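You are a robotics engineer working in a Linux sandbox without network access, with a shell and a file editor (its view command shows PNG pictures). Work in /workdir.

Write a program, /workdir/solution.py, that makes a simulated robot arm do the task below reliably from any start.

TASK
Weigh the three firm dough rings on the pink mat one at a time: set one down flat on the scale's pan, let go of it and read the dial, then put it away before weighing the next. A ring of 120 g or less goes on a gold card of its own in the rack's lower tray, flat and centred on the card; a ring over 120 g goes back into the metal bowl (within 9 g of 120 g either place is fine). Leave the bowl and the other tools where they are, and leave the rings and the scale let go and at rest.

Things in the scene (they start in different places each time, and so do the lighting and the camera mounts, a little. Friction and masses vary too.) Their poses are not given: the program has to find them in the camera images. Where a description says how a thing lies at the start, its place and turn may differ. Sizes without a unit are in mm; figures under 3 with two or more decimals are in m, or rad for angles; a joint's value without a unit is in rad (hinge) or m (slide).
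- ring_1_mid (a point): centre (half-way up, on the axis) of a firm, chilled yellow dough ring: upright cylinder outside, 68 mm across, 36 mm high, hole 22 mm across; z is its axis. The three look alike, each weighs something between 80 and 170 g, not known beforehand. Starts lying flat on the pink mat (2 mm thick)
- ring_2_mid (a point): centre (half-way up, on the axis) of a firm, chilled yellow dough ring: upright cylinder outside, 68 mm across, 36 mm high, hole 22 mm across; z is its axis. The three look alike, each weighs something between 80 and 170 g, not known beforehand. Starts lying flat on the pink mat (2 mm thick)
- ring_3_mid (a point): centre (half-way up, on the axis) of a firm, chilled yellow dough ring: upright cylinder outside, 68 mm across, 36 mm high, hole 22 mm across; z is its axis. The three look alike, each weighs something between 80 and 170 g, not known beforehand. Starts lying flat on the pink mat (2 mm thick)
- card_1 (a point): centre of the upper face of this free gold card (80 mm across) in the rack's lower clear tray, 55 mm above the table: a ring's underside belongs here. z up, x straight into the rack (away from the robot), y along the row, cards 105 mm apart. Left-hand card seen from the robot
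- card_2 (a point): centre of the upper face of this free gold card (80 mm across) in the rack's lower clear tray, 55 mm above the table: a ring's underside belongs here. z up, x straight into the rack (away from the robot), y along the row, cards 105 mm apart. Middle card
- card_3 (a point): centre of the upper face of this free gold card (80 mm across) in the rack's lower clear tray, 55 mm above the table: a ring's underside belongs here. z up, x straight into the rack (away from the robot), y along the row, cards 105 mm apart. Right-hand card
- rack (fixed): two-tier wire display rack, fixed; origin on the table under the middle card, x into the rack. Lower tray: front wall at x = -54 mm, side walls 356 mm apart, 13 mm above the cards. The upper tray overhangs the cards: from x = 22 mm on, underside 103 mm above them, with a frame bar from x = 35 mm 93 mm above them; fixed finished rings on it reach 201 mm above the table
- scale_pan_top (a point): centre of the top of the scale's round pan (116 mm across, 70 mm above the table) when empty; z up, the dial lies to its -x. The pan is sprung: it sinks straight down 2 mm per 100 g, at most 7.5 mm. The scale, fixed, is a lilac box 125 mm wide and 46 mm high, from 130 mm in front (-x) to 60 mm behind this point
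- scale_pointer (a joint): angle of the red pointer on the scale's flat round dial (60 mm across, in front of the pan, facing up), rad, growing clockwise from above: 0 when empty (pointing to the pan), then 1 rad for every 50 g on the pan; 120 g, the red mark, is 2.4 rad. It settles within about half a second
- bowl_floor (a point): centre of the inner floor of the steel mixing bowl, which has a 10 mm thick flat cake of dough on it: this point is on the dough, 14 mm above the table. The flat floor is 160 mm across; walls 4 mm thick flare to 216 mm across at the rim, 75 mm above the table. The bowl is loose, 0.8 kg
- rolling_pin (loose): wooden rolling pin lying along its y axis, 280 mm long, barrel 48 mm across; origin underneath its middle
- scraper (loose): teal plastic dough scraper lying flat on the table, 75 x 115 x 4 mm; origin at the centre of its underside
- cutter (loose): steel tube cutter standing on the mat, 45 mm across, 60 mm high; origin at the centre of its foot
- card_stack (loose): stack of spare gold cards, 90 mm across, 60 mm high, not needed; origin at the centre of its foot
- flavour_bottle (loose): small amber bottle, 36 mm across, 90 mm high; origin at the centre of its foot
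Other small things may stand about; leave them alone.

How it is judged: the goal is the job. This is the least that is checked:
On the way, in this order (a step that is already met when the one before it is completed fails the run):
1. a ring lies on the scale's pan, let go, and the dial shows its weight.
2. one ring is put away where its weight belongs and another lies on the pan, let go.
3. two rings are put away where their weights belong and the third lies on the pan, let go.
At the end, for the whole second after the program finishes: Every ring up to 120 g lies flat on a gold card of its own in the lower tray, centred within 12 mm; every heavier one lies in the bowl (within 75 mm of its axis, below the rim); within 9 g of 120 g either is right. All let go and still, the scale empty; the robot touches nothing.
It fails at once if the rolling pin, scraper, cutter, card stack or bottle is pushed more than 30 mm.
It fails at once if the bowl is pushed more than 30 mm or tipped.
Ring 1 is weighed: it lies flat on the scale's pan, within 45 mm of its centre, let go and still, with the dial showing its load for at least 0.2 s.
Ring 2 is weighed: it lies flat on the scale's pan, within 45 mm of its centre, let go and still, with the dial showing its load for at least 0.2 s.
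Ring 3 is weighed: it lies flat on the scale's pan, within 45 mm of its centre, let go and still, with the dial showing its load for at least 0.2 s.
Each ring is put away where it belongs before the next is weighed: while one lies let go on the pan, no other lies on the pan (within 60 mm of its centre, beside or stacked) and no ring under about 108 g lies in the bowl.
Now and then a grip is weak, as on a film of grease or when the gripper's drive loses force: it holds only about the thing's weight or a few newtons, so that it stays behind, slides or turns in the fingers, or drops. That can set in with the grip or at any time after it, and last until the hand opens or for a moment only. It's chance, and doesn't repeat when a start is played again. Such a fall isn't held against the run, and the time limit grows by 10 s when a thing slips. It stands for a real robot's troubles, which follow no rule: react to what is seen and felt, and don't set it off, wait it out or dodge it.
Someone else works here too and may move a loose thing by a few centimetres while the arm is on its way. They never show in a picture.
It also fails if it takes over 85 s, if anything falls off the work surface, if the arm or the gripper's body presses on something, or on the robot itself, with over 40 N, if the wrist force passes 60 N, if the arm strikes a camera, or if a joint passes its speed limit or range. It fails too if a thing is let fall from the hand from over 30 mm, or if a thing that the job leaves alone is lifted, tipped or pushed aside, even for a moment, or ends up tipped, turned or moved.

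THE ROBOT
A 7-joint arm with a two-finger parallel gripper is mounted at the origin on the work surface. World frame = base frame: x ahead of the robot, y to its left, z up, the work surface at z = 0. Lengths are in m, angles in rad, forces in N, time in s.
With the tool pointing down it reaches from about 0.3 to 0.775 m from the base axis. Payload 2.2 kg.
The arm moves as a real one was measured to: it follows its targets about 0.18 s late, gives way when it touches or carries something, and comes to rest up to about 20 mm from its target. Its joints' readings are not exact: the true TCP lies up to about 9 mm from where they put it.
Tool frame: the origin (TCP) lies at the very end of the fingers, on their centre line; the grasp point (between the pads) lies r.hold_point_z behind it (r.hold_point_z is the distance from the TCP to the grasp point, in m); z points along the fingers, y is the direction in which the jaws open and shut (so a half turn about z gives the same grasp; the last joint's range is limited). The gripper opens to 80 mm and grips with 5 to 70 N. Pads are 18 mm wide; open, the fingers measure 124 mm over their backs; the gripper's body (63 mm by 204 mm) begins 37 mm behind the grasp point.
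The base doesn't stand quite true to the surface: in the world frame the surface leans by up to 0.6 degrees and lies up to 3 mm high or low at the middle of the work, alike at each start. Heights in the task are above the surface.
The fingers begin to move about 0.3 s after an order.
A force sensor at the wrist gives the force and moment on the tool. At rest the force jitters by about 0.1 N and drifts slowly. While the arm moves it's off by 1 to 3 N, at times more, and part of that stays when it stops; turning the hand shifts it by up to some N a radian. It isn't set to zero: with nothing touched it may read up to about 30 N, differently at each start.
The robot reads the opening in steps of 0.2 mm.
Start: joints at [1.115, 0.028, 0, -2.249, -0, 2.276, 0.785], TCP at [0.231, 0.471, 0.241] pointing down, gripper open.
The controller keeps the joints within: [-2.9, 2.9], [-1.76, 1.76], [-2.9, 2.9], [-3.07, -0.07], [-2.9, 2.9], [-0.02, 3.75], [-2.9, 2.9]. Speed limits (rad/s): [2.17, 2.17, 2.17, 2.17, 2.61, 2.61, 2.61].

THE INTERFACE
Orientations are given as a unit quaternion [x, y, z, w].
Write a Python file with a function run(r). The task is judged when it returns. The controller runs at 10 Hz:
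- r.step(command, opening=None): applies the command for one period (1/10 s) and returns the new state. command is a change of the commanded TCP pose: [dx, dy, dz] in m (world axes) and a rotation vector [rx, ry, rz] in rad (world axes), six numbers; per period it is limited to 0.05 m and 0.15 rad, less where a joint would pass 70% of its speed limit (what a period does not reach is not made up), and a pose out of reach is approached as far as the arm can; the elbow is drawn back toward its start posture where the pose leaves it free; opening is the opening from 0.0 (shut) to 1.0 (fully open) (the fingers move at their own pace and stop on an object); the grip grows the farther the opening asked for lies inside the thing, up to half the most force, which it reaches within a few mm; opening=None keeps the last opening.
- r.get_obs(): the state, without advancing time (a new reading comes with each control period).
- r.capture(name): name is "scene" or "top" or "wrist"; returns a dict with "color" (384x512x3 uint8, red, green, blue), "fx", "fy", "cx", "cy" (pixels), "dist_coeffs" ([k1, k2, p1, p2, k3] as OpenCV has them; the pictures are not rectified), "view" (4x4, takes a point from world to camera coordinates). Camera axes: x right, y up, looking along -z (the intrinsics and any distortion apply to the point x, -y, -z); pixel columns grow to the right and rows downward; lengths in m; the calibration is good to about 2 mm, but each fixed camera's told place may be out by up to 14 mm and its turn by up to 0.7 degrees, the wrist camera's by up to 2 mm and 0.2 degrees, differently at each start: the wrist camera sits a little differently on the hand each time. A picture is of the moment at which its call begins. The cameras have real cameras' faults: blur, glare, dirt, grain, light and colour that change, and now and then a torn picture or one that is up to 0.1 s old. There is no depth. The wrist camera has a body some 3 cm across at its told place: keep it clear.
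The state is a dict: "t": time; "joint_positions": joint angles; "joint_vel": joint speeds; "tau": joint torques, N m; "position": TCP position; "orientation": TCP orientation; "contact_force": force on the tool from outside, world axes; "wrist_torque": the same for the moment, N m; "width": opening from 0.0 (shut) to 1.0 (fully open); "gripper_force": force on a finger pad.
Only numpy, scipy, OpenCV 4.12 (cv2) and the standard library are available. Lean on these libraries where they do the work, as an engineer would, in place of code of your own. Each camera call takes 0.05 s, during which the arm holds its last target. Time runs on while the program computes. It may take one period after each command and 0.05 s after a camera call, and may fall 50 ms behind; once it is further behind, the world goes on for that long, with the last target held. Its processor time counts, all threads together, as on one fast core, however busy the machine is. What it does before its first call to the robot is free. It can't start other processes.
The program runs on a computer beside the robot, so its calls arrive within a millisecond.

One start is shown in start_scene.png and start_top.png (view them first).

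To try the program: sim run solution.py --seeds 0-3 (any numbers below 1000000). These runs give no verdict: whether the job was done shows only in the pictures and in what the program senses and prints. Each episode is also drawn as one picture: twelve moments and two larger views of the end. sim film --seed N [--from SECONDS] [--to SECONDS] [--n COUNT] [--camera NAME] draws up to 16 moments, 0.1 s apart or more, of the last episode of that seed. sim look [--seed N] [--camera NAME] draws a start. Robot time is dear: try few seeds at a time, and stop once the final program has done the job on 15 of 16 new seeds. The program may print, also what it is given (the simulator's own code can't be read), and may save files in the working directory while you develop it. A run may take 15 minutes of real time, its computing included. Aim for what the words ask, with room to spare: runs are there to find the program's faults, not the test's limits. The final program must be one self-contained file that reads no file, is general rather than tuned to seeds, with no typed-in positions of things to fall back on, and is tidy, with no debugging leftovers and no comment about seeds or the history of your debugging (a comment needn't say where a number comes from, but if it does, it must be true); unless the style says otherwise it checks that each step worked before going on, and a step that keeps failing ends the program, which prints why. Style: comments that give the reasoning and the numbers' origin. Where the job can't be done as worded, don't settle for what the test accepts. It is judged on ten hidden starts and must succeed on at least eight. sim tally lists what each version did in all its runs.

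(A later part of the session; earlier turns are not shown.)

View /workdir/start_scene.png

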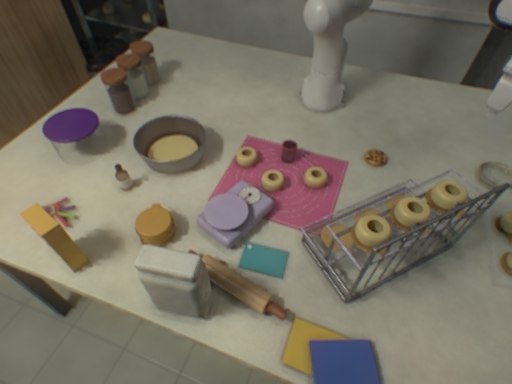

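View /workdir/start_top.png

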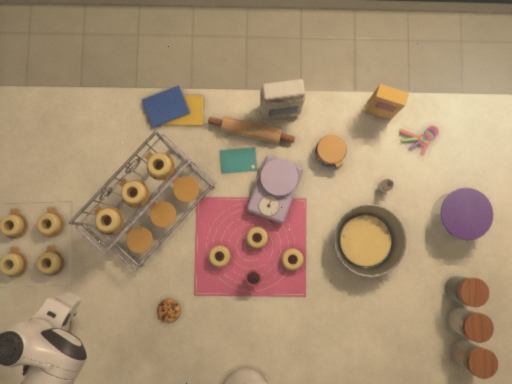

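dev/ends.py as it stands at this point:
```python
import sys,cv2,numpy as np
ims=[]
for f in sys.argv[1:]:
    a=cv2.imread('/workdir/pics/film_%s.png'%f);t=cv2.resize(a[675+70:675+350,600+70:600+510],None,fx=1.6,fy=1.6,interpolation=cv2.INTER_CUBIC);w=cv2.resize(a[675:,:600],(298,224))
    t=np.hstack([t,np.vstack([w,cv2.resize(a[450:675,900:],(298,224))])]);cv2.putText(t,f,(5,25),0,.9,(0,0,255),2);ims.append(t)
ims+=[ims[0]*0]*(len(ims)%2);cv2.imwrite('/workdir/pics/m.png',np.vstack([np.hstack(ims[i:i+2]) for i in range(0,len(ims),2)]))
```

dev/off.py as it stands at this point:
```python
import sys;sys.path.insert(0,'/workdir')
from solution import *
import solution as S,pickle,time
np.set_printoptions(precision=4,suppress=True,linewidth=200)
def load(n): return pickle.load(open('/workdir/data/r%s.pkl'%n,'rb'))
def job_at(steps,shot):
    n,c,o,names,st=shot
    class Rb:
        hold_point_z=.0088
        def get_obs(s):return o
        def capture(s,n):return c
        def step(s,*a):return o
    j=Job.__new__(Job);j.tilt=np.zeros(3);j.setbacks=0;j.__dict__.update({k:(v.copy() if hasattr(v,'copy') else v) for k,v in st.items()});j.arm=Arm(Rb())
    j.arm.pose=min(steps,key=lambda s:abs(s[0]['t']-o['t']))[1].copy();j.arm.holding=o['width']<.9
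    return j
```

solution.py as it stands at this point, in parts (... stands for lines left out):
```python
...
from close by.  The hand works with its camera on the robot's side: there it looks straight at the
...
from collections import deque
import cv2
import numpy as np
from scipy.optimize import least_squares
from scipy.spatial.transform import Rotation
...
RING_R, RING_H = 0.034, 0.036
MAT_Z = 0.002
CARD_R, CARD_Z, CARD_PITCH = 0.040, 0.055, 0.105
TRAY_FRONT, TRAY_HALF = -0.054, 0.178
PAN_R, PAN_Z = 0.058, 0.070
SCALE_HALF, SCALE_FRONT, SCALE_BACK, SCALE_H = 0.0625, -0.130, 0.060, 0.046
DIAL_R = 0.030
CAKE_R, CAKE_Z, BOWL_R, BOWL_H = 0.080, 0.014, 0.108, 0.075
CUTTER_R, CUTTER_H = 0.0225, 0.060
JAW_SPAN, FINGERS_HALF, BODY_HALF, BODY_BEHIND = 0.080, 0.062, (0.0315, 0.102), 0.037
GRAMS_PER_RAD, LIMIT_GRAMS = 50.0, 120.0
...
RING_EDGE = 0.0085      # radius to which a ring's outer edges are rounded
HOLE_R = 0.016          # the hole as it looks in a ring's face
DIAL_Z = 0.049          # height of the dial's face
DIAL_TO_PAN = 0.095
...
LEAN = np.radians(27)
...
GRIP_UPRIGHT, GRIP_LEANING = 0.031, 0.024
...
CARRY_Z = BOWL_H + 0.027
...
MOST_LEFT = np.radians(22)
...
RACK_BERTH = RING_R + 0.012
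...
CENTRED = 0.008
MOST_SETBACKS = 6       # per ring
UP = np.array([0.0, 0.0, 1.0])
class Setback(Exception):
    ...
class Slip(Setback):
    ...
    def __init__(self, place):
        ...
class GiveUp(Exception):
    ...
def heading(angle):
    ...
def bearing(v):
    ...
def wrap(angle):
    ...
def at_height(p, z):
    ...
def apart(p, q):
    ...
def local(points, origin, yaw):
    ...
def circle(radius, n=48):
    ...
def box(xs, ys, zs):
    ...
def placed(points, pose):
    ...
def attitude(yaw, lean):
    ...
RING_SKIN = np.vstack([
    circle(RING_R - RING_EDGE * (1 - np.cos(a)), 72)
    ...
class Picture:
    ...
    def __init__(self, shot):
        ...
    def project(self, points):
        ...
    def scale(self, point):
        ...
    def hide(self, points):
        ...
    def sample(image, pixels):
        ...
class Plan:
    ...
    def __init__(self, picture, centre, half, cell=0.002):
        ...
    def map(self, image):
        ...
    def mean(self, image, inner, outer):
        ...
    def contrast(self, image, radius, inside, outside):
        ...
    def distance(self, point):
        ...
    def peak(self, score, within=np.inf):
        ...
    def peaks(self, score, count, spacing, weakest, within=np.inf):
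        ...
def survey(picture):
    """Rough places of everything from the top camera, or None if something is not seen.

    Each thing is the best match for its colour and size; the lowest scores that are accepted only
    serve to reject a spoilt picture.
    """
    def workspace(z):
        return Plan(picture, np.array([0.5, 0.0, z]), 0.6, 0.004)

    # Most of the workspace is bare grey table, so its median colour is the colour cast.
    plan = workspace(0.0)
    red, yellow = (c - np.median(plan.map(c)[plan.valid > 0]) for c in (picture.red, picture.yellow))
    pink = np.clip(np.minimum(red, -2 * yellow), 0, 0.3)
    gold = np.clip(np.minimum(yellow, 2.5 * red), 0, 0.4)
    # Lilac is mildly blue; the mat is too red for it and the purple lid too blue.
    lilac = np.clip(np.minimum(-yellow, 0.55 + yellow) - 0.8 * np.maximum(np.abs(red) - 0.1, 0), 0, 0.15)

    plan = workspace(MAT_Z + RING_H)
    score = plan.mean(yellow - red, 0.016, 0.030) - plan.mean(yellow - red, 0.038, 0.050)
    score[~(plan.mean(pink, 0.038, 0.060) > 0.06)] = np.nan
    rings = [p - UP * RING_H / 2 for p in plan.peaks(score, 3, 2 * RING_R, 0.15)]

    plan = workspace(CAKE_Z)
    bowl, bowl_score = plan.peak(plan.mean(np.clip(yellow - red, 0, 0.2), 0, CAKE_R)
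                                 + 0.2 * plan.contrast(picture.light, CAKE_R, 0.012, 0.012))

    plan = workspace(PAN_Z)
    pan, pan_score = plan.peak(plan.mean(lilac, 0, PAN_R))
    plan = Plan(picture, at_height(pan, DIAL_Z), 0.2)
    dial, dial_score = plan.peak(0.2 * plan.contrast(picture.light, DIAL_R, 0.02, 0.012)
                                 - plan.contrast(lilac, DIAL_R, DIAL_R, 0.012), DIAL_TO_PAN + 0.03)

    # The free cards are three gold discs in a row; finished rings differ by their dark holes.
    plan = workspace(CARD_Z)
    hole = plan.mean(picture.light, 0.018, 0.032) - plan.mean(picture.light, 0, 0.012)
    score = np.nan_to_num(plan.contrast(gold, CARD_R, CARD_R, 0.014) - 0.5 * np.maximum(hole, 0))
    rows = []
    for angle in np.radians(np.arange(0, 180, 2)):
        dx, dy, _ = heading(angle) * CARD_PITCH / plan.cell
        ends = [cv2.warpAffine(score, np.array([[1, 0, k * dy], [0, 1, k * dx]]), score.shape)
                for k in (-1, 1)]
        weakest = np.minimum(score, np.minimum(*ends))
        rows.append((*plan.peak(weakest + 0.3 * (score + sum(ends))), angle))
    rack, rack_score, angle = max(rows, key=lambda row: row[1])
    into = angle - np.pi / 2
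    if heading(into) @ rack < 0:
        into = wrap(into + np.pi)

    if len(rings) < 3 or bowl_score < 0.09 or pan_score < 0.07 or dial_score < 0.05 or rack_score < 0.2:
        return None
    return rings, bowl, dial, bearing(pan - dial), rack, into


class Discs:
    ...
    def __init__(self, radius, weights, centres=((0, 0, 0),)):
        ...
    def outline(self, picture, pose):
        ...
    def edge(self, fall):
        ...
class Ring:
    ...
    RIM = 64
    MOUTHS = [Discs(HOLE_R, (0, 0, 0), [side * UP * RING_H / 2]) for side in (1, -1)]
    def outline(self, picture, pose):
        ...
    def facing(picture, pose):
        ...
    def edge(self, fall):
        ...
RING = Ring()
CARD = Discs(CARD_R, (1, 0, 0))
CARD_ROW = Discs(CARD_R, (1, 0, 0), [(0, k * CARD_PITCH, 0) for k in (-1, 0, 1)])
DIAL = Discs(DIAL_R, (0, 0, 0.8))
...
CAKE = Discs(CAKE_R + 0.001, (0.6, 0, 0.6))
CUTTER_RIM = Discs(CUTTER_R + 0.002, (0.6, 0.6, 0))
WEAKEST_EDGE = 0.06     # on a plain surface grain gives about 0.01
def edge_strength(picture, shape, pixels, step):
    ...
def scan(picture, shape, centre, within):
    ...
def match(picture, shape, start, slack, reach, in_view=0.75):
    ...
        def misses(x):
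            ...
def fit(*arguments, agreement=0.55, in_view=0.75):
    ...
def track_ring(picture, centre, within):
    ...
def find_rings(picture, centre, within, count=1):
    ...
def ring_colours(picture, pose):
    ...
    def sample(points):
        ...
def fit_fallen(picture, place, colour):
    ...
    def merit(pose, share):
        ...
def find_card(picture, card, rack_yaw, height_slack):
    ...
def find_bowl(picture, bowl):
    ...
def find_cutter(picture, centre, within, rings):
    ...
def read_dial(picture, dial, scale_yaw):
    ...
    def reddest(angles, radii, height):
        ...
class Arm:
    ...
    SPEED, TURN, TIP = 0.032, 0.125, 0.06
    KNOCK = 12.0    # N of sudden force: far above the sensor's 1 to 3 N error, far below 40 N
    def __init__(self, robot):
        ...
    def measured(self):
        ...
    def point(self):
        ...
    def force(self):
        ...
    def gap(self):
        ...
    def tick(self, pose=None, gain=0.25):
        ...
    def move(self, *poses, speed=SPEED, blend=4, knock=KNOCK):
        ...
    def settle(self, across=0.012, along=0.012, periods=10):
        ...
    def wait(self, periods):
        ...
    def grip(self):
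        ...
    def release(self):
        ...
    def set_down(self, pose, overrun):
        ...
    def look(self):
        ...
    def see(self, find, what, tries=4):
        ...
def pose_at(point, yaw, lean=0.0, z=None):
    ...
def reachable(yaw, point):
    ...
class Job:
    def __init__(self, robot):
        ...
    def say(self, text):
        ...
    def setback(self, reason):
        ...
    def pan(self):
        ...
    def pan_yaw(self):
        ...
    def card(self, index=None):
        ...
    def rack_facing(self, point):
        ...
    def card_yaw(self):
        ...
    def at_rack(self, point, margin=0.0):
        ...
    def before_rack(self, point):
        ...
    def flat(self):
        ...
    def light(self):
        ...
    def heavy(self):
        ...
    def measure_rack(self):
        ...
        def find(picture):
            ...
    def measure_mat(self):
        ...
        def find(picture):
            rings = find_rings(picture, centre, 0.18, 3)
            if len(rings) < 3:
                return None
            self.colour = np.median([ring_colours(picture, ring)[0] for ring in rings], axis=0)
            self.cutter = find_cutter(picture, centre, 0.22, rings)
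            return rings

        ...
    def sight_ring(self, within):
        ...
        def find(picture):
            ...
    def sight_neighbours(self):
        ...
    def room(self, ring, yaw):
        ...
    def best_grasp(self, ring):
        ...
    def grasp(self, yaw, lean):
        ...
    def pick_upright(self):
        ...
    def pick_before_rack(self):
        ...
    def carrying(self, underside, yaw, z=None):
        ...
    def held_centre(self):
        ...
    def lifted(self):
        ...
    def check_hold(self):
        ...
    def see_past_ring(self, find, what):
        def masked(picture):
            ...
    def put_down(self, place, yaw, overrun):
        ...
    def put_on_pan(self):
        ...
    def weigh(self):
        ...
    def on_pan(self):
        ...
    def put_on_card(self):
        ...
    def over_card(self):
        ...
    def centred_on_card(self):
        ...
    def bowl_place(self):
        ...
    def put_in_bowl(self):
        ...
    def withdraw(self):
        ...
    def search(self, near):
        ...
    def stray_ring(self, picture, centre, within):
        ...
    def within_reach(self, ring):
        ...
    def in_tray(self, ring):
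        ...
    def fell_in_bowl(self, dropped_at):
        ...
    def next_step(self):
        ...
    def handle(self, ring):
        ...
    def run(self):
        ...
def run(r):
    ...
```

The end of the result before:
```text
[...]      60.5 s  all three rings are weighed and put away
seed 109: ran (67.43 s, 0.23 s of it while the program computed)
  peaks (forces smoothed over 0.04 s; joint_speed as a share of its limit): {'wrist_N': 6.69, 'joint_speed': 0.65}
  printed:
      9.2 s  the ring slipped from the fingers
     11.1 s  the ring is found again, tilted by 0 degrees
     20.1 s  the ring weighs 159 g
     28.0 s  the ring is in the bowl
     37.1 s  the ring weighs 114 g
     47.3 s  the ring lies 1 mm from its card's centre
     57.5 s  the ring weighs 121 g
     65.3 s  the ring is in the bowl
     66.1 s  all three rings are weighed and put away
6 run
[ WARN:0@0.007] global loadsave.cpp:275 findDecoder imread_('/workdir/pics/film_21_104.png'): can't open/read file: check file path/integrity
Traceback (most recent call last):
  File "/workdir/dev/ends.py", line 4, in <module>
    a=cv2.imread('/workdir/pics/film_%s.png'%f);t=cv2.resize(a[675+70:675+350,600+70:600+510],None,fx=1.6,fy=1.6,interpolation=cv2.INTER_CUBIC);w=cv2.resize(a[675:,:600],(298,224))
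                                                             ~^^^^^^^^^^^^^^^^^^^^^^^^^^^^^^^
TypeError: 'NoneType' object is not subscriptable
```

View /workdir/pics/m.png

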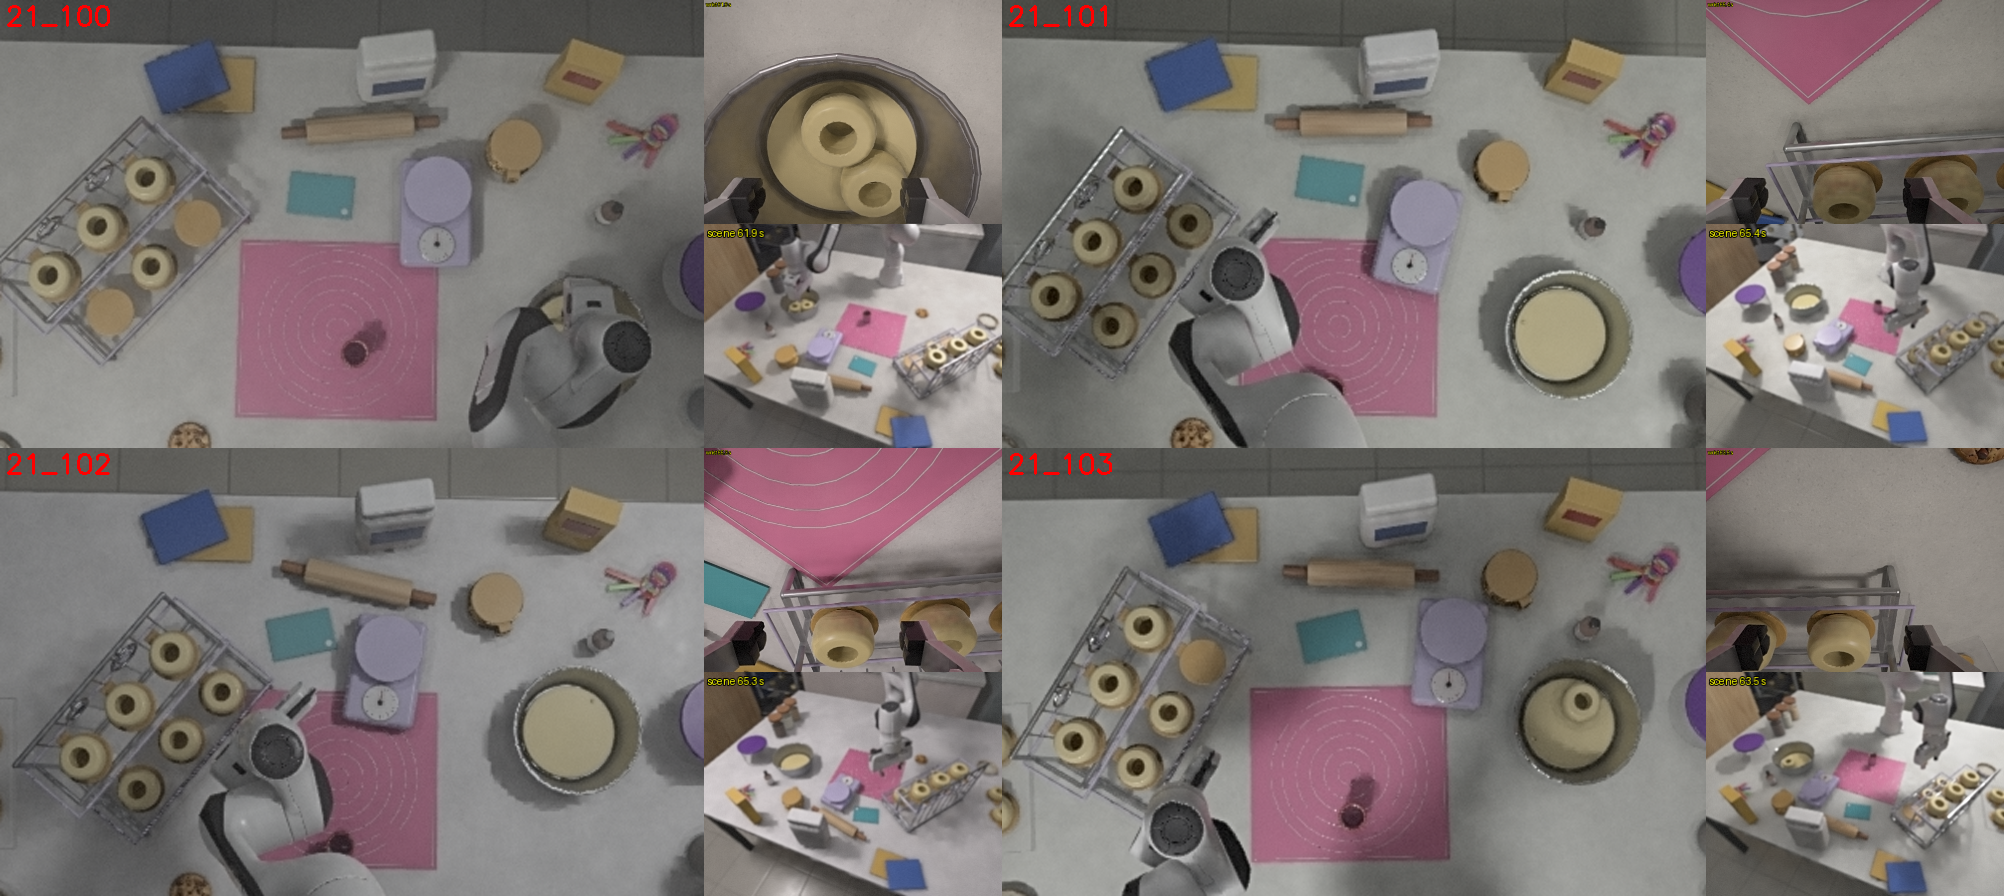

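```bash
cd /workdir && ls -t pics | head -8; python3 dev/ends.py 22_104 22_105 22_107 22_108 22_109; sim look --seed 106 --camera top; ls dev data | head -80; cat dev/t1.py | head -40
```

View /workdir/pics/m.png

```text
film_27_109.png
film_27_108.png
film_27_107.png
film_27_105.png
film_27_104.png
m.png
film_21_103.png
film_21_102.png
picture: /workdir/pics/look_29.png
data:
p0_1799222160694.pkl
p1.pkl
r229772.pkl
r233168.pkl
r233367.pkl
r233474.pkl
r233527.pkl
r237303.pkl
r237332.pkl
r237377.pkl
r237382.pkl
r238436.pkl
r239851.pkl
r240965.pkl
r241837.pkl
r243215.pkl
tops

dev:
col.py
ctl.py
edge.py
ends.py
go.sh
inj.py
kin.py
logged.py
off.py
part_vision.py
plan.py
probe0.py
probe1.py
show.py
t10.py
t2.py
t3.py
t4.py
t5.py
t6.py
t7.py
t8.py
t9.py
t_top.py
t_w.py
tail.py
[ WARN:0@0.012] global loadsave.cpp:275 findDecoder imread_('/workdir/pics/film_22_104.png'): can't open/read file: check file path/integrity
Traceback (most recent call last):
  File "/workdir/dev/ends.py", line 4, in <module>
    a=cv2.imread('/workdir/pics/film_%s.png'%f);t=cv2.resize(a[675+70:675+350,600+70:600+510],None,fx=1.6,fy=1.6,interpolation=cv2.INTER_CUBIC);w=cv2.resize(a[675:,:600],(298,224))
                                                             ~^^^^^^^^^^^^^^^^^^^^^^^^^^^^^^^
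TypeError: 'NoneType' object is not subscriptable
cat: dev/t1.py: No such file or directory
```

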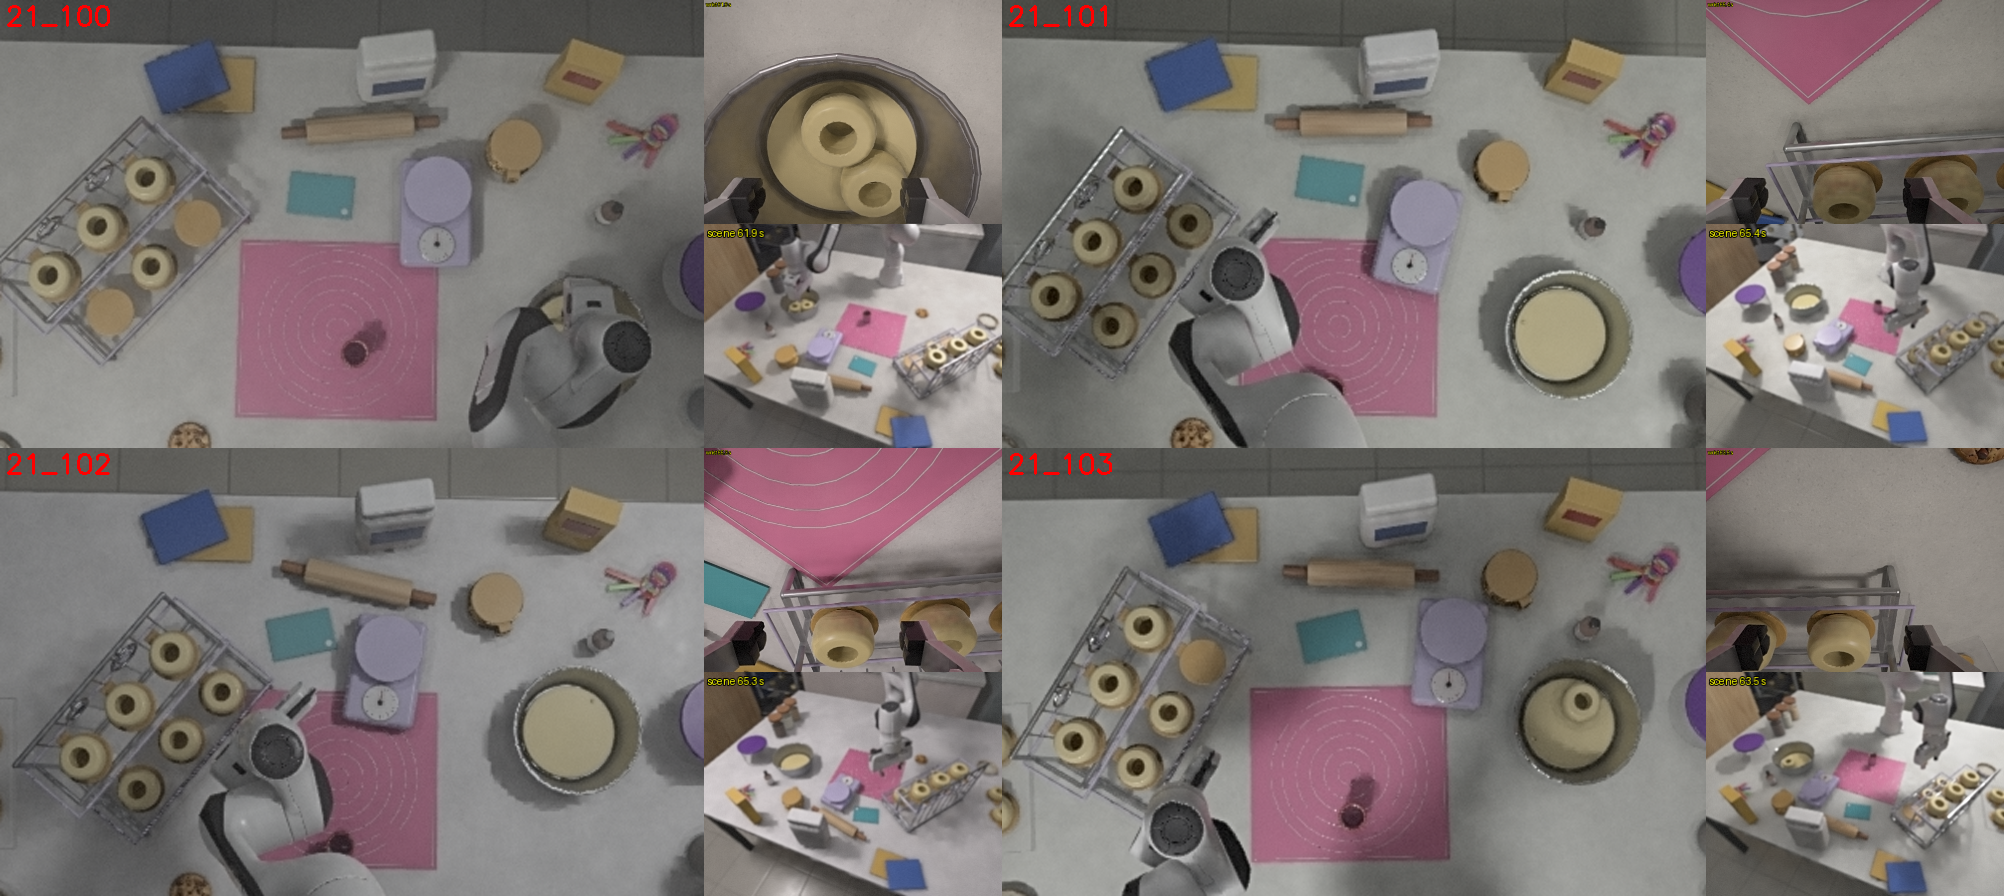

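```bash
cd /workdir && python3 dev/ends.py 27_104 27_105 27_107 27_108 27_109; cat dev/t_top.py; ls data/tops
```

View /workdir/pics/m.png

View /workdir/pics/look_29.png

```text
from part_vision import *
import pickle,glob,time
np.set_printoptions(precision=3,suppress=True,linewidth=200)
log,caps,top=pickle.load(open('../data/p1.pkl','rb'))
ims=[]
for i in range(1,25):
    sh=dict(top);sh['color']=cv2.imread('../data/tops/%d.png'%i)[...,::-1].copy()
    t=time.time();p=Picture(sh);f=survey(p);t=time.time()-t
    im=sh['color'][...,::-1].copy()
    def dr(c,r):cv2.polylines(im,[p.project(circle(r)+c).round().astype(np.int32)],True,(0,255,0),1)
    for c in f['rings']:dr(c,RING_R)
    dr(f['bowl'],CAKE_R);dr(f['dial'],DIAL_R);dr(at_height(f['dial']+DIAL_TO_PAN*heading(f['scale_yaw']),PAN_Z),PAN_R)
    for k in(-1,0,1):dr(f['rack']+k*.105*heading(f['rack_yaw']+np.pi/2),CARD_R)
    print(i,round(t,2),np.array(f['s']),f['rack'],np.degrees([f['rack_yaw'],f['scale_yaw']]),f['dial'],f['bowl'])
    ims.append(im[110:310,70:430])
cv2.imwrite('../pics/m.png',np.vstack([np.hstack(ims[i:i+4]) for i in range(0,24,4)]))
1.png
10.png
11.png
12.png
13.png
14.png
15.png
16.png
17.png
18.png
19.png
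2.png
20.png
21.png
22.png
23.png
24.png
3.png
4.png
5.png
6.png
7.png
8.png
9.png
```

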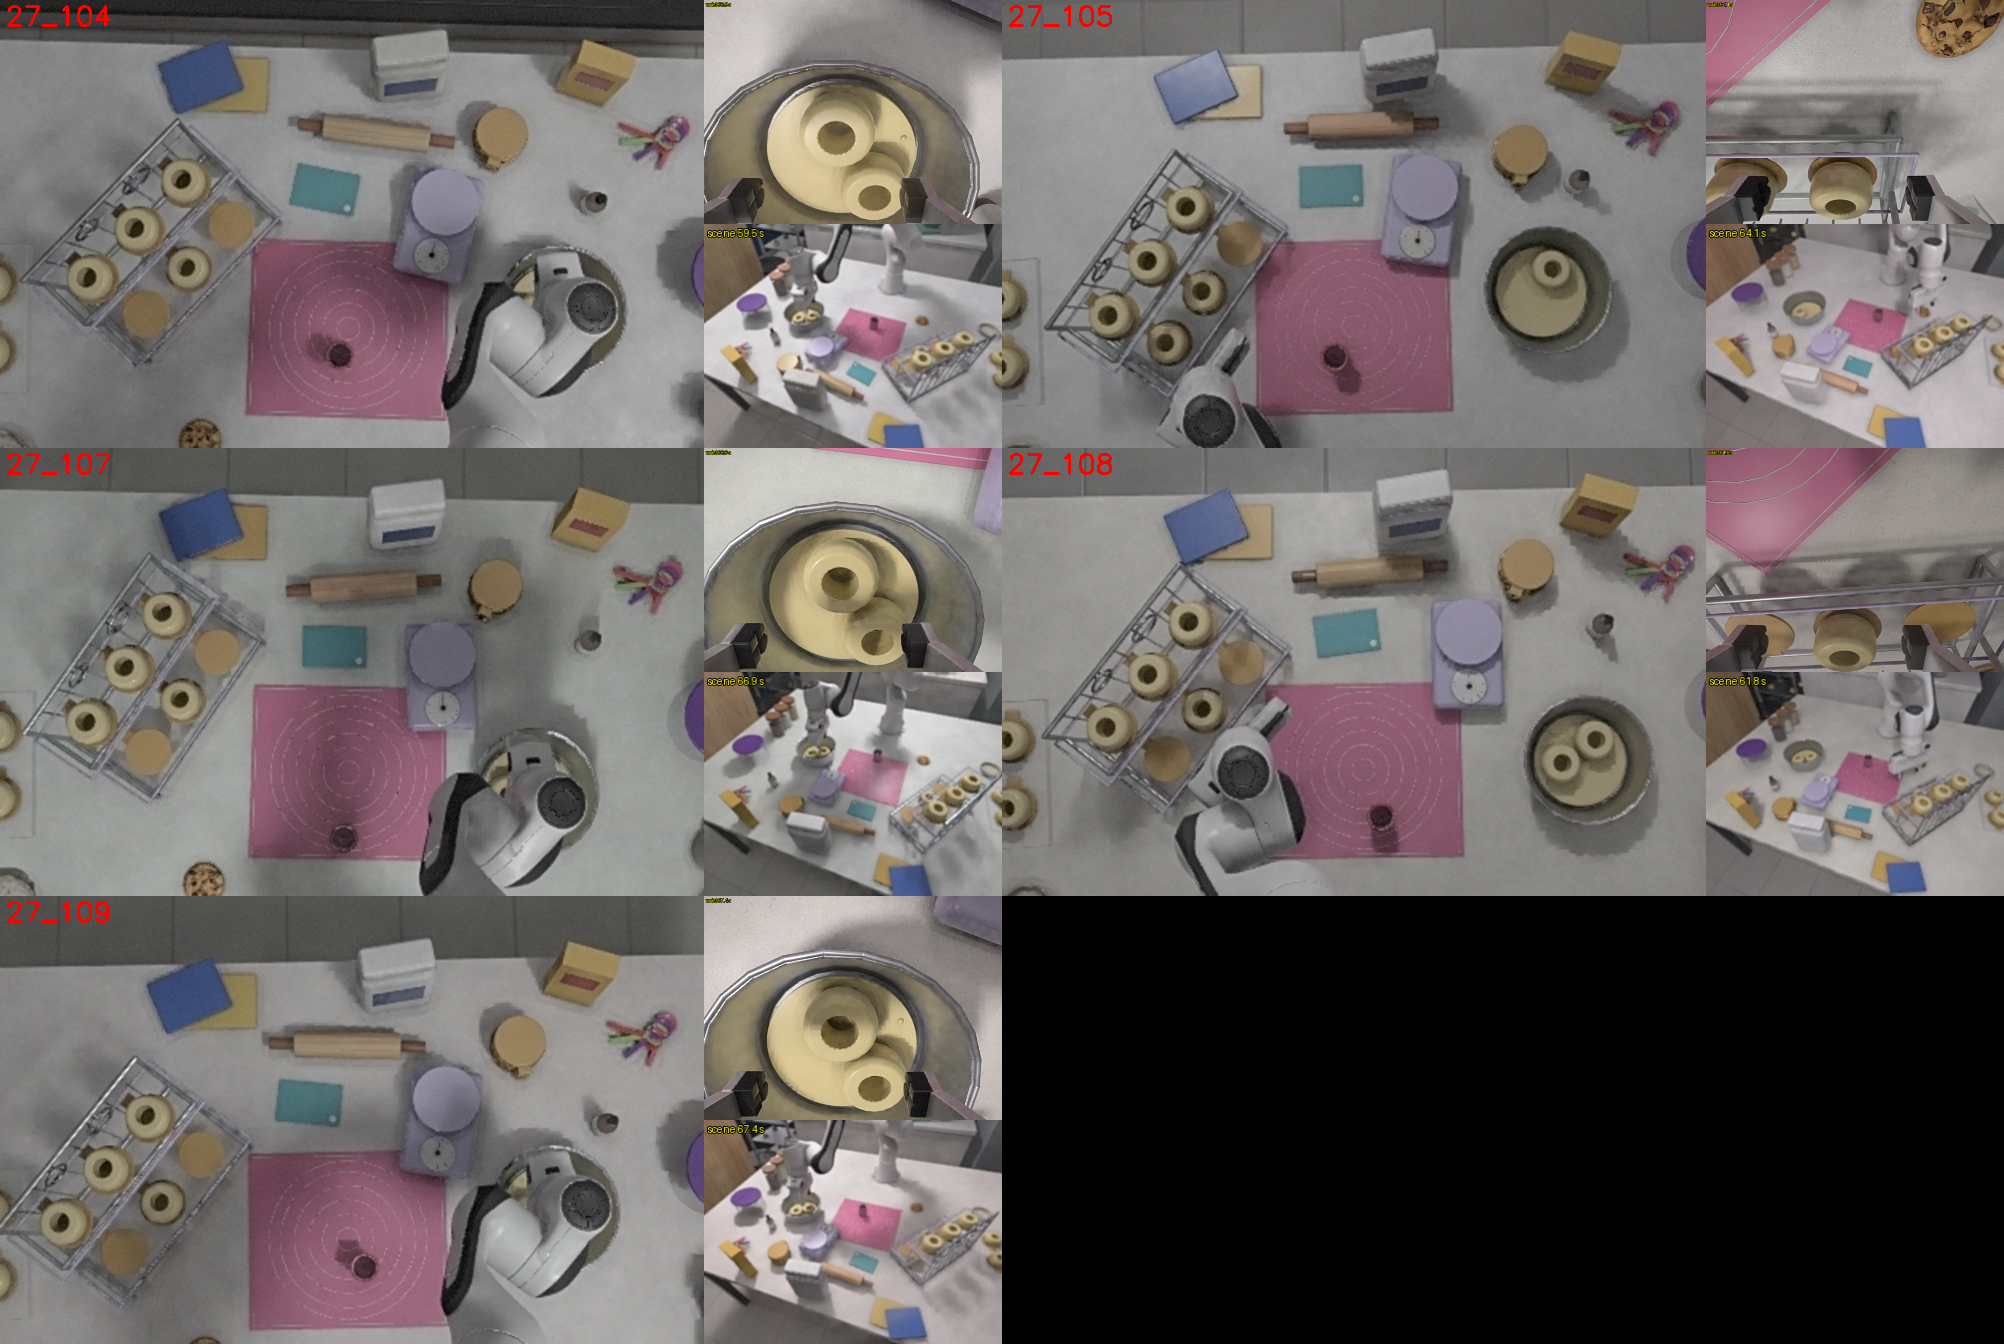

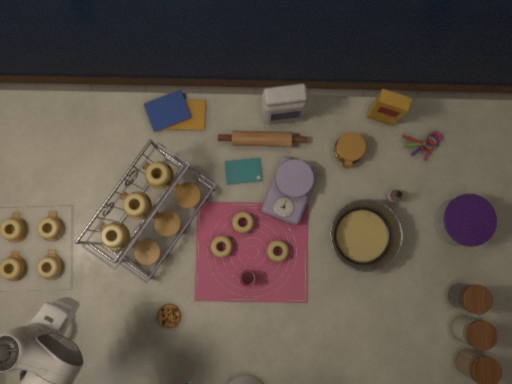

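```bash
cd /workdir && cp pics/look_29.png data/tops/106.png; for i in $(seq 25 80); do f=$(sim look --seed $i --camera top | sed 's/picture: //'); mv $f data/tops/$i.png; done; ls data/tops | wc -l
cd dev; cat > t11.py <<'E'
from off import *
import glob,inspect,re
src=inspect.getsource(S.survey)
src=src[:src.rindex('    if len(rings)')]+"    return rings,bowl,dial,pan,rack,into,(len(rings),bowl_score,pan_score,dial_score,rack_score)\n"
exec(src,S.__dict__)
log,caps,top=pickle.load(open('../data/p1.pkl','rb'))
ims=[];A=[]
for i in sorted(int(f[13:-4]) for f in glob.glob('../data/tops/*.png')):
    sh=dict(top);sh['color']=cv2.imread('../data/tops/%d.png'%i)[...,::-1].copy()
    p=Picture(sh);rings,bowl,dial,pan,rack,into,s=S.survey(p)
    im=sh['color'][...,::-1].copy()
    def dr(c,r):cv2.polylines(im,[p.project(circle(r)+c).round().astype(np.int32)],True,(0,255,0),1)
    for c in rings:dr(c,RING_R)
    dr(bowl,CAKE_R);dr(dial,DIAL_R);dr(at_height(dial+DIAL_TO_PAN*heading(bearing(pan-dial)),PAN_Z),PAN_R)
    for k in(-1,0,1):dr(rack+k*.105*heading(into+np.pi/2),CARD_R)
    print(i,np.array(s).round(3),rack[:2].round(2),np.degrees([into,bearing(pan-dial)]).round(),dial[:2].round(2),round(apart(pan,dial),3),bowl[:2].round(2),np.mean(rings,0)[:2].round(2))
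    im=im[110:310,70:430].copy();cv2.putText(im,str(i),(3,15),0,.6,(0,0,255),2);ims.append(im)
ims=ims[24:];ims+=[ims[0]*0]*(-len(ims)%6)
cv2.imwrite('../pics/m.png',np.vstack([np.hstack(ims[i:i+6]) for i in range(0,len(ims),6)]))
E
python3 t11.py
```

```text
81
1 [3.    0.301 0.15  0.151 0.559] [0.54 0.31] [ 60. -12.] [ 0.57 -0.15] 0.09 [ 0.49 -0.35] [ 0.47 -0.  ]
2 [3.    0.326 0.15  0.153 0.537] [0.54 0.25] [ 48. -23.] [ 0.59 -0.17] 0.089 [ 0.49 -0.38] [ 0.5  -0.01]
3 [3.    0.321 0.15  0.16  0.526] [0.59 0.31] [ 54. -20.] [ 0.59 -0.11] 0.087 [ 0.47 -0.41] [ 0.49 -0.01]
4 [3.    0.311 0.15  0.14  0.568] [0.53 0.28] [ 50. -17.] [ 0.54 -0.05] 0.088 [ 0.48 -0.37] [0.43 0.02]
5 [3.    0.308 0.15  0.134 0.404] [0.57 0.3 ] [ 50. -22.] [ 0.59 -0.1 ] 0.086 [ 0.48 -0.3 ] [ 0.47 -0.02]
6 [3.    0.313 0.148 0.136 0.581] [0.51 0.26] [ 52. -14.] [ 0.58 -0.09] 0.089 [ 0.47 -0.4 ] [0.48 0.03]
7 [3.    0.332 0.15  0.152 0.575] [0.55 0.22] [48. -1.] [ 0.58 -0.19] 0.092 [ 0.44 -0.4 ] [ 0.47 -0.07]
8 [3.    0.296 0.15  0.15  0.601] [0.57 0.28] [ 58. -13.] [ 0.6  -0.12] 0.086 [ 0.51 -0.34] [ 0.46 -0.03]
9 [3.    0.294 0.15  0.117 0.469] [0.58 0.24] [58.  0.] [ 0.56 -0.15] 0.09 [ 0.42 -0.35] [0.46 0.  ]
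10 [3.    0.315 0.15  0.138 0.582] [0.54 0.24] [50.  1.] [ 0.59 -0.2 ] 0.09 [ 0.49 -0.38] [ 0.44 -0.01]
11 [3.    0.247 0.149 0.114 0.475] [0.54 0.23] [ 46. -18.] [ 0.61 -0.15] 0.086 [ 0.48 -0.42] [ 0.48 -0.  ]
12 [3.    0.289 0.15  0.156 0.581] [0.57 0.26] [ 50. -18.] [ 0.6  -0.11] 0.089 [ 0.53 -0.35] [0.49 0.  ]
13 [3.    0.298 0.149 0.142 0.475] [0.53 0.22] [ 52. -23.] [ 0.59 -0.1 ] 0.089 [ 0.48 -0.38] [ 0.48 -0.04]
14 [3.    0.325 0.149 0.167 0.574] [0.56 0.25] [60. -3.] [ 0.57 -0.18] 0.088 [ 0.42 -0.39] [ 0.47 -0.04]
15 [3.    0.315 0.149 0.15  0.587] [0.53 0.3 ] [ 50. -12.] [ 0.58 -0.12] 0.088 [ 0.51 -0.38] [0.46 0.01]
16 [3.    0.3   0.15  0.134 0.59 ] [0.52 0.24] [52.  3.] [ 0.57 -0.18] 0.088 [ 0.43 -0.4 ] [ 0.43 -0.03]
17 [3.    0.248 0.15  0.146 0.572] [0.58 0.27] [52. -8.] [ 0.56 -0.14] 0.087 [ 0.51 -0.35] [0.46 0.01]
18 [3.    0.31  0.15  0.135 0.591] [0.54 0.3 ] [50. -6.] [ 0.58 -0.15] 0.091 [ 0.5  -0.35] [ 0.48 -0.02]
19 [3.    0.33  0.15  0.147 0.569] [0.56 0.29] [48. -8.] [ 0.53 -0.13] 0.087 [ 0.44 -0.32] [0.45 0.  ]
20 [3.    0.296 0.15  0.117 0.587] [0.57 0.29] [54.  5.] [ 0.57 -0.16] 0.086 [ 0.44 -0.35] [ 0.45 -0.01]
21 [3.    0.327 0.15  0.129 0.598] [0.58 0.27] [ 46. -23.] [ 0.57 -0.1 ] 0.089 [ 0.52 -0.36] [ 0.46 -0.02]
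22 [3.    0.243 0.15  0.151 0.585] [0.55 0.28] [56. -1.] [ 0.61 -0.08] 0.09 [ 0.49 -0.33] [ 0.48 -0.01]
23 [3.    0.193 0.149 0.158 0.55 ] [0.58 0.25] [ 48. -16.] [ 0.55 -0.17] 0.094 [ 0.46 -0.35] [ 0.44 -0.02]
24 [3.    0.313 0.15  0.14  0.461] [0.56 0.32] [ 54. -20.] [ 0.59 -0.08] 0.087 [ 0.44 -0.31] [ 0.45 -0.03]
25 [3.    0.314 0.149 0.171 0.56 ] [0.57 0.3 ] [54.  1.] [ 0.61 -0.14] 0.086 [ 0.48 -0.4 ] [0.47 0.02]
26 [3.    0.333 0.15  0.147 0.582] [0.53 0.24] [ 56. -19.] [ 0.59 -0.16] 0.087 [ 0.5  -0.43] [ 0.45 -0.01]
27 [3.    0.299 0.15  0.143 0.599] [0.55 0.24] [ 50. -18.] [ 0.62 -0.11] 0.09 [ 0.51 -0.38] [ 0.5  -0.04]
28 [3.    0.285 0.15  0.145 0.561] [0.57 0.3 ] [48.  4.] [ 0.6  -0.11] 0.088 [ 0.52 -0.33] [0.44 0.01]
29 [3.    0.317 0.15  0.153 0.558] [0.56 0.23] [ 52. -10.] [ 0.59 -0.2 ] 0.091 [ 0.45 -0.38] [ 0.47 -0.06]
30 [3.    0.324 0.15  0.16  0.567] [0.54 0.3 ] [ 56. -19.] [ 0.61 -0.12] 0.087 [ 0.53 -0.36] [ 0.49 -0.01]
31 [3.    0.306 0.15  0.119 0.587] [0.5  0.29] [ 56. -17.] [ 0.55 -0.1 ] 0.088 [ 0.49 -0.37] [ 0.41 -0.05]
32 [3.    0.307 0.15  0.112 0.302] [0.54 0.28] [52. -5.] [ 0.56 -0.18] 0.088 [ 0.44 -0.38] [ 0.48 -0.03]
33 [3.    0.303 0.15  0.114 0.582] [0.57 0.29] [50. -9.] [ 0.61 -0.19] 0.093 [ 0.43 -0.42] [ 0.46 -0.06]
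34 [3.    0.334 0.15  0.157 0.576] [0.51 0.26] [ 52. -16.] [ 0.57 -0.16] 0.085 [ 0.48 -0.4 ] [ 0.46 -0.04]
35 [3.    0.324 0.15  0.123 0.571] [0.56 0.29] [62.  4.] [ 0.56 -0.19] 0.092 [ 0.48 -0.4 ] [0.45 0.  ]
36 [3.    0.323 0.149 0.169 0.596] [0.52 0.27] [52.  1.] [ 0.56 -0.12] 0.09 [ 0.41 -0.38] [0.47 0.02]
37 [3.    0.29  0.15  0.117 0.529] [0.51 0.26] [ 60. -19.] [ 0.57 -0.14] 0.091 [ 0.52 -0.36] [ 0.47 -0.03]
38 [3.    0.305 0.15  0.167 0.577] [0.54 0.27] [56. -8.] [ 0.59 -0.18] 0.091 [ 0.45 -0.38] [ 0.44 -0.03]
39 [3.    0.303 0.15  0.054 0.507] [0.53 0.24] [ 52. -16.] [ 0.56 -0.13] 0.089 [ 0.44 -0.32] [ 0.45 -0.  ]
40 [3.    0.323 0.15  0.13  0.521] [0.58 0.27] [ 48. -13.] [ 0.57 -0.16] 0.092 [ 0.54 -0.36] [ 0.46 -0.04]
41 [3.    0.254 0.15  0.131 0.553] [0.53 0.29] [60. -4.] [ 0.59 -0.11] 0.086 [ 0.46 -0.35] [ 0.46 -0.02]
42 [3.    0.293 0.15  0.127 0.562] [0.57 0.28] [50. -4.] [ 0.54 -0.11] 0.09 [ 0.45 -0.31] [ 0.44 -0.02]
43 [3.    0.34  0.15  0.149 0.56 ] [0.57 0.3 ] [ 58. -16.] [ 0.54 -0.17] 0.092 [ 0.42 -0.38] [0.47 0.01]
44 [3.    0.294 0.15  0.146 0.434] [0.53 0.27] [ 60. -14.] [ 0.54 -0.16] 0.089 [ 0.48 -0.39] [ 0.5  -0.03]
45 [3.    0.303 0.15  0.142 0.583] [0.57 0.27] [58. -5.] [ 0.6  -0.14] 0.086 [ 0.5  -0.32] [0.49 0.02]
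46 [3.    0.32  0.15  0.122 0.577] [0.56 0.32] [58.  1.] [ 0.57 -0.14] 0.088 [ 0.44 -0.36] [0.48 0.01]
47 [3.    0.298 0.15  0.147 0.47 ] [0.56 0.3 ] [50.  0.] [ 0.59 -0.18] 0.088 [ 0.42 -0.42] [ 0.47 -0.02]
48 [3.    0.308 0.15  0.134 0.515] [0.6  0.24] [56. -9.] [ 0.6  -0.17] 0.091 [ 0.53 -0.44] [ 0.5  -0.03]
49 [3.    0.326 0.15  0.166 0.597] [0.5  0.27] [58.  5.] [ 0.58 -0.21] 0.088 [ 0.48 -0.42] [ 0.46 -0.01]
50 [3.    0.316 0.15  0.123 0.588] [0.52 0.26] [60. -6.] [ 0.6  -0.17] 0.089 [ 0.5  -0.37] [ 0.47 -0.01]
51 [3.    0.321 0.15  0.106 0.586] [0.57 0.25] [52. -1.] [ 0.57 -0.14] 0.092 [ 0.49 -0.4 ] [ 0.45 -0.03]
52 [3.    0.307 0.15  0.143 0.597] [0.53 0.25] [ 46. -22.] [ 0.57 -0.13] 0.091 [ 0.39 -0.32] [ 0.46 -0.03]
53 [3.    0.294 0.15  0.136 0.599] [0.5  0.27] [60. -4.] [ 0.57 -0.12] 0.09 [ 0.47 -0.33] [ 0.48 -0.  ]
54 [3.    0.313 0.15  0.142 0.567] [0.57 0.24] [ 56. -16.] [ 0.55 -0.17] 0.087 [ 0.53 -0.41] [ 0.49 -0.04]
55 [3.    0.298 0.15  0.144 0.57 ] [0.54 0.3 ] [48.  3.] [ 0.54 -0.14] 0.086 [ 0.42 -0.33] [ 0.47 -0.01]
56 [3.    0.297 0.15  0.139 0.594] [0.54 0.2 ] [ 58. -11.] [ 0.58 -0.19] 0.087 [ 0.51 -0.39] [ 0.47 -0.05]
57 [3.    0.301 0.15  0.143 0.586] [0.54 0.3 ] [50. -4.] [ 0.54 -0.17] 0.09 [ 0.44 -0.37] [ 0.48 -0.01]
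58 [3.    0.317 0.15  0.132 0.603] [0.54 0.25] [ 50. -18.] [ 0.57 -0.16] 0.09 [ 0.55 -0.37] [ 0.49 -0.02]
59 [3.    0.313 0.15  0.152 0.498] [0.52 0.27] [50.  1.] [ 0.58 -0.2 ] 0.086 [ 0.41 -0.38] [ 0.48 -0.03]
60 [3.    0.308 0.15  0.135 0.603] [0.51 0.21] [62.  5.] [ 0.61 -0.2 ] 0.09 [ 0.49 -0.37] [ 0.47 -0.06]
61 [3.    0.318 0.15  0.176 0.54 ] [0.55 0.24] [58.  4.] [ 0.6  -0.15] 0.09 [ 0.44 -0.35] [ 0.48 -0.02]
62 [3.    0.302 0.149 0.143 0.594] [0.51 0.3 ] [50.  1.] [ 0.59 -0.16] 0.086 [ 0.45 -0.33] [ 0.45 -0.04]
63 [3.    0.324 0.15  0.164 0.589] [0.57 0.28] [ 54. -14.] [ 0.61 -0.18] 0.089 [ 0.48 -0.38] [ 0.49 -0.04]
64 [3.    0.245 0.15  0.124 0.504] [0.52 0.29] [52. -5.] [ 0.58 -0.16] 0.088 [ 0.51 -0.4 ] [ 0.49 -0.  ]
65 [3.    0.308 0.149 0.162 0.556] [0.59 0.3 ] [ 50. -20.] [ 0.59 -0.13] 0.089 [ 0.5  -0.42] [0.46 0.01]
66 [3.    0.343 0.15  0.156 0.578] [0.53 0.28] [58. -8.] [ 0.56 -0.13] 0.089 [ 0.47 -0.34] [ 0.44 -0.03]
67 [3.    0.333 0.15  0.152 0.568] [0.58 0.26] [ 50. -13.] [ 0.59 -0.12] 0.086 [ 0.44 -0.35] [ 0.45 -0.05]
68 [3.    0.312 0.15  0.134 0.579] [0.52 0.23] [58. -6.] [ 0.58 -0.19] 0.091 [ 0.49 -0.44] [ 0.46 -0.06]
69 [3.    0.316 0.15  0.157 0.584] [0.53 0.29] [58. -9.] [ 0.62 -0.17] 0.089 [ 0.52 -0.4 ] [ 0.48 -0.03]
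70 [3.    0.31  0.15  0.131 0.609] [0.57 0.22] [ 60. -22.] [ 0.57 -0.17] 0.086 [ 0.5  -0.37] [ 0.48 -0.01]
71 [3.    0.315 0.15  0.122 0.411] [0.56 0.27] [ 56. -19.] [ 0.6  -0.09] 0.087 [ 0.51 -0.41] [0.47 0.  ]
72 [3.    0.271 0.147 0.144 0.218] [0.6  0.23] [ 50. -24.] [ 0.6  -0.13] 0.09 [ 0.5  -0.39] [0.5 0. ]
73 [3.    0.306 0.15  0.137 0.576] [0.57 0.27] [ 60. -18.] [ 0.59 -0.2 ] 0.089 [ 0.55 -0.4 ] [ 0.49 -0.05]
74 [3.    0.299 0.15  0.137 0.466] [0.53 0.22] [56. -3.] [ 0.55 -0.17] 0.09 [ 0.46 -0.39] [ 0.48 -0.  ]
75 [3.    0.324 0.149 0.159 0.579] [0.56 0.28] [54.  3.] [ 0.53 -0.15] 0.09 [ 0.5  -0.38] [ 0.45 -0.03]
76 [3.    0.273 0.144 0.13  0.527] [0.55 0.3 ] [56.  5.] [ 0.53 -0.16] 0.088 [ 0.42 -0.4 ] [ 0.46 -0.01]
77 [3.    0.309 0.15  0.149 0.51 ] [0.54 0.26] [ 50. -21.] [ 0.53 -0.16] 0.088 [ 0.49 -0.4 ] [ 0.45 -0.01]
78 [3.    0.314 0.15  0.032 0.377] [0.54 0.29] [ 60. -24.] [ 0.96 -0.55] 0.103 [ 0.43 -0.38] [ 0.46 -0.02]
79 [3.    0.339 0.15  0.156 0.599] [0.56 0.2 ] [ 48. -10.] [ 0.59 -0.19] 0.091 [ 0.48 -0.4 ] [ 0.45 -0.02]
80 [3.    0.301 0.15  0.152 0.59 ] [0.52 0.26] [54.  0.] [ 0.56 -0.14] 0.088 [ 0.48 -0.35] [0.47 0.  ]
106 [3.    0.317 0.15  0.028 0.355] [0.52 0.26] [ 58. -13.] [ 0.94 -0.57] 0.117 [ 0.48 -0.35] [0.47 0.01]
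```

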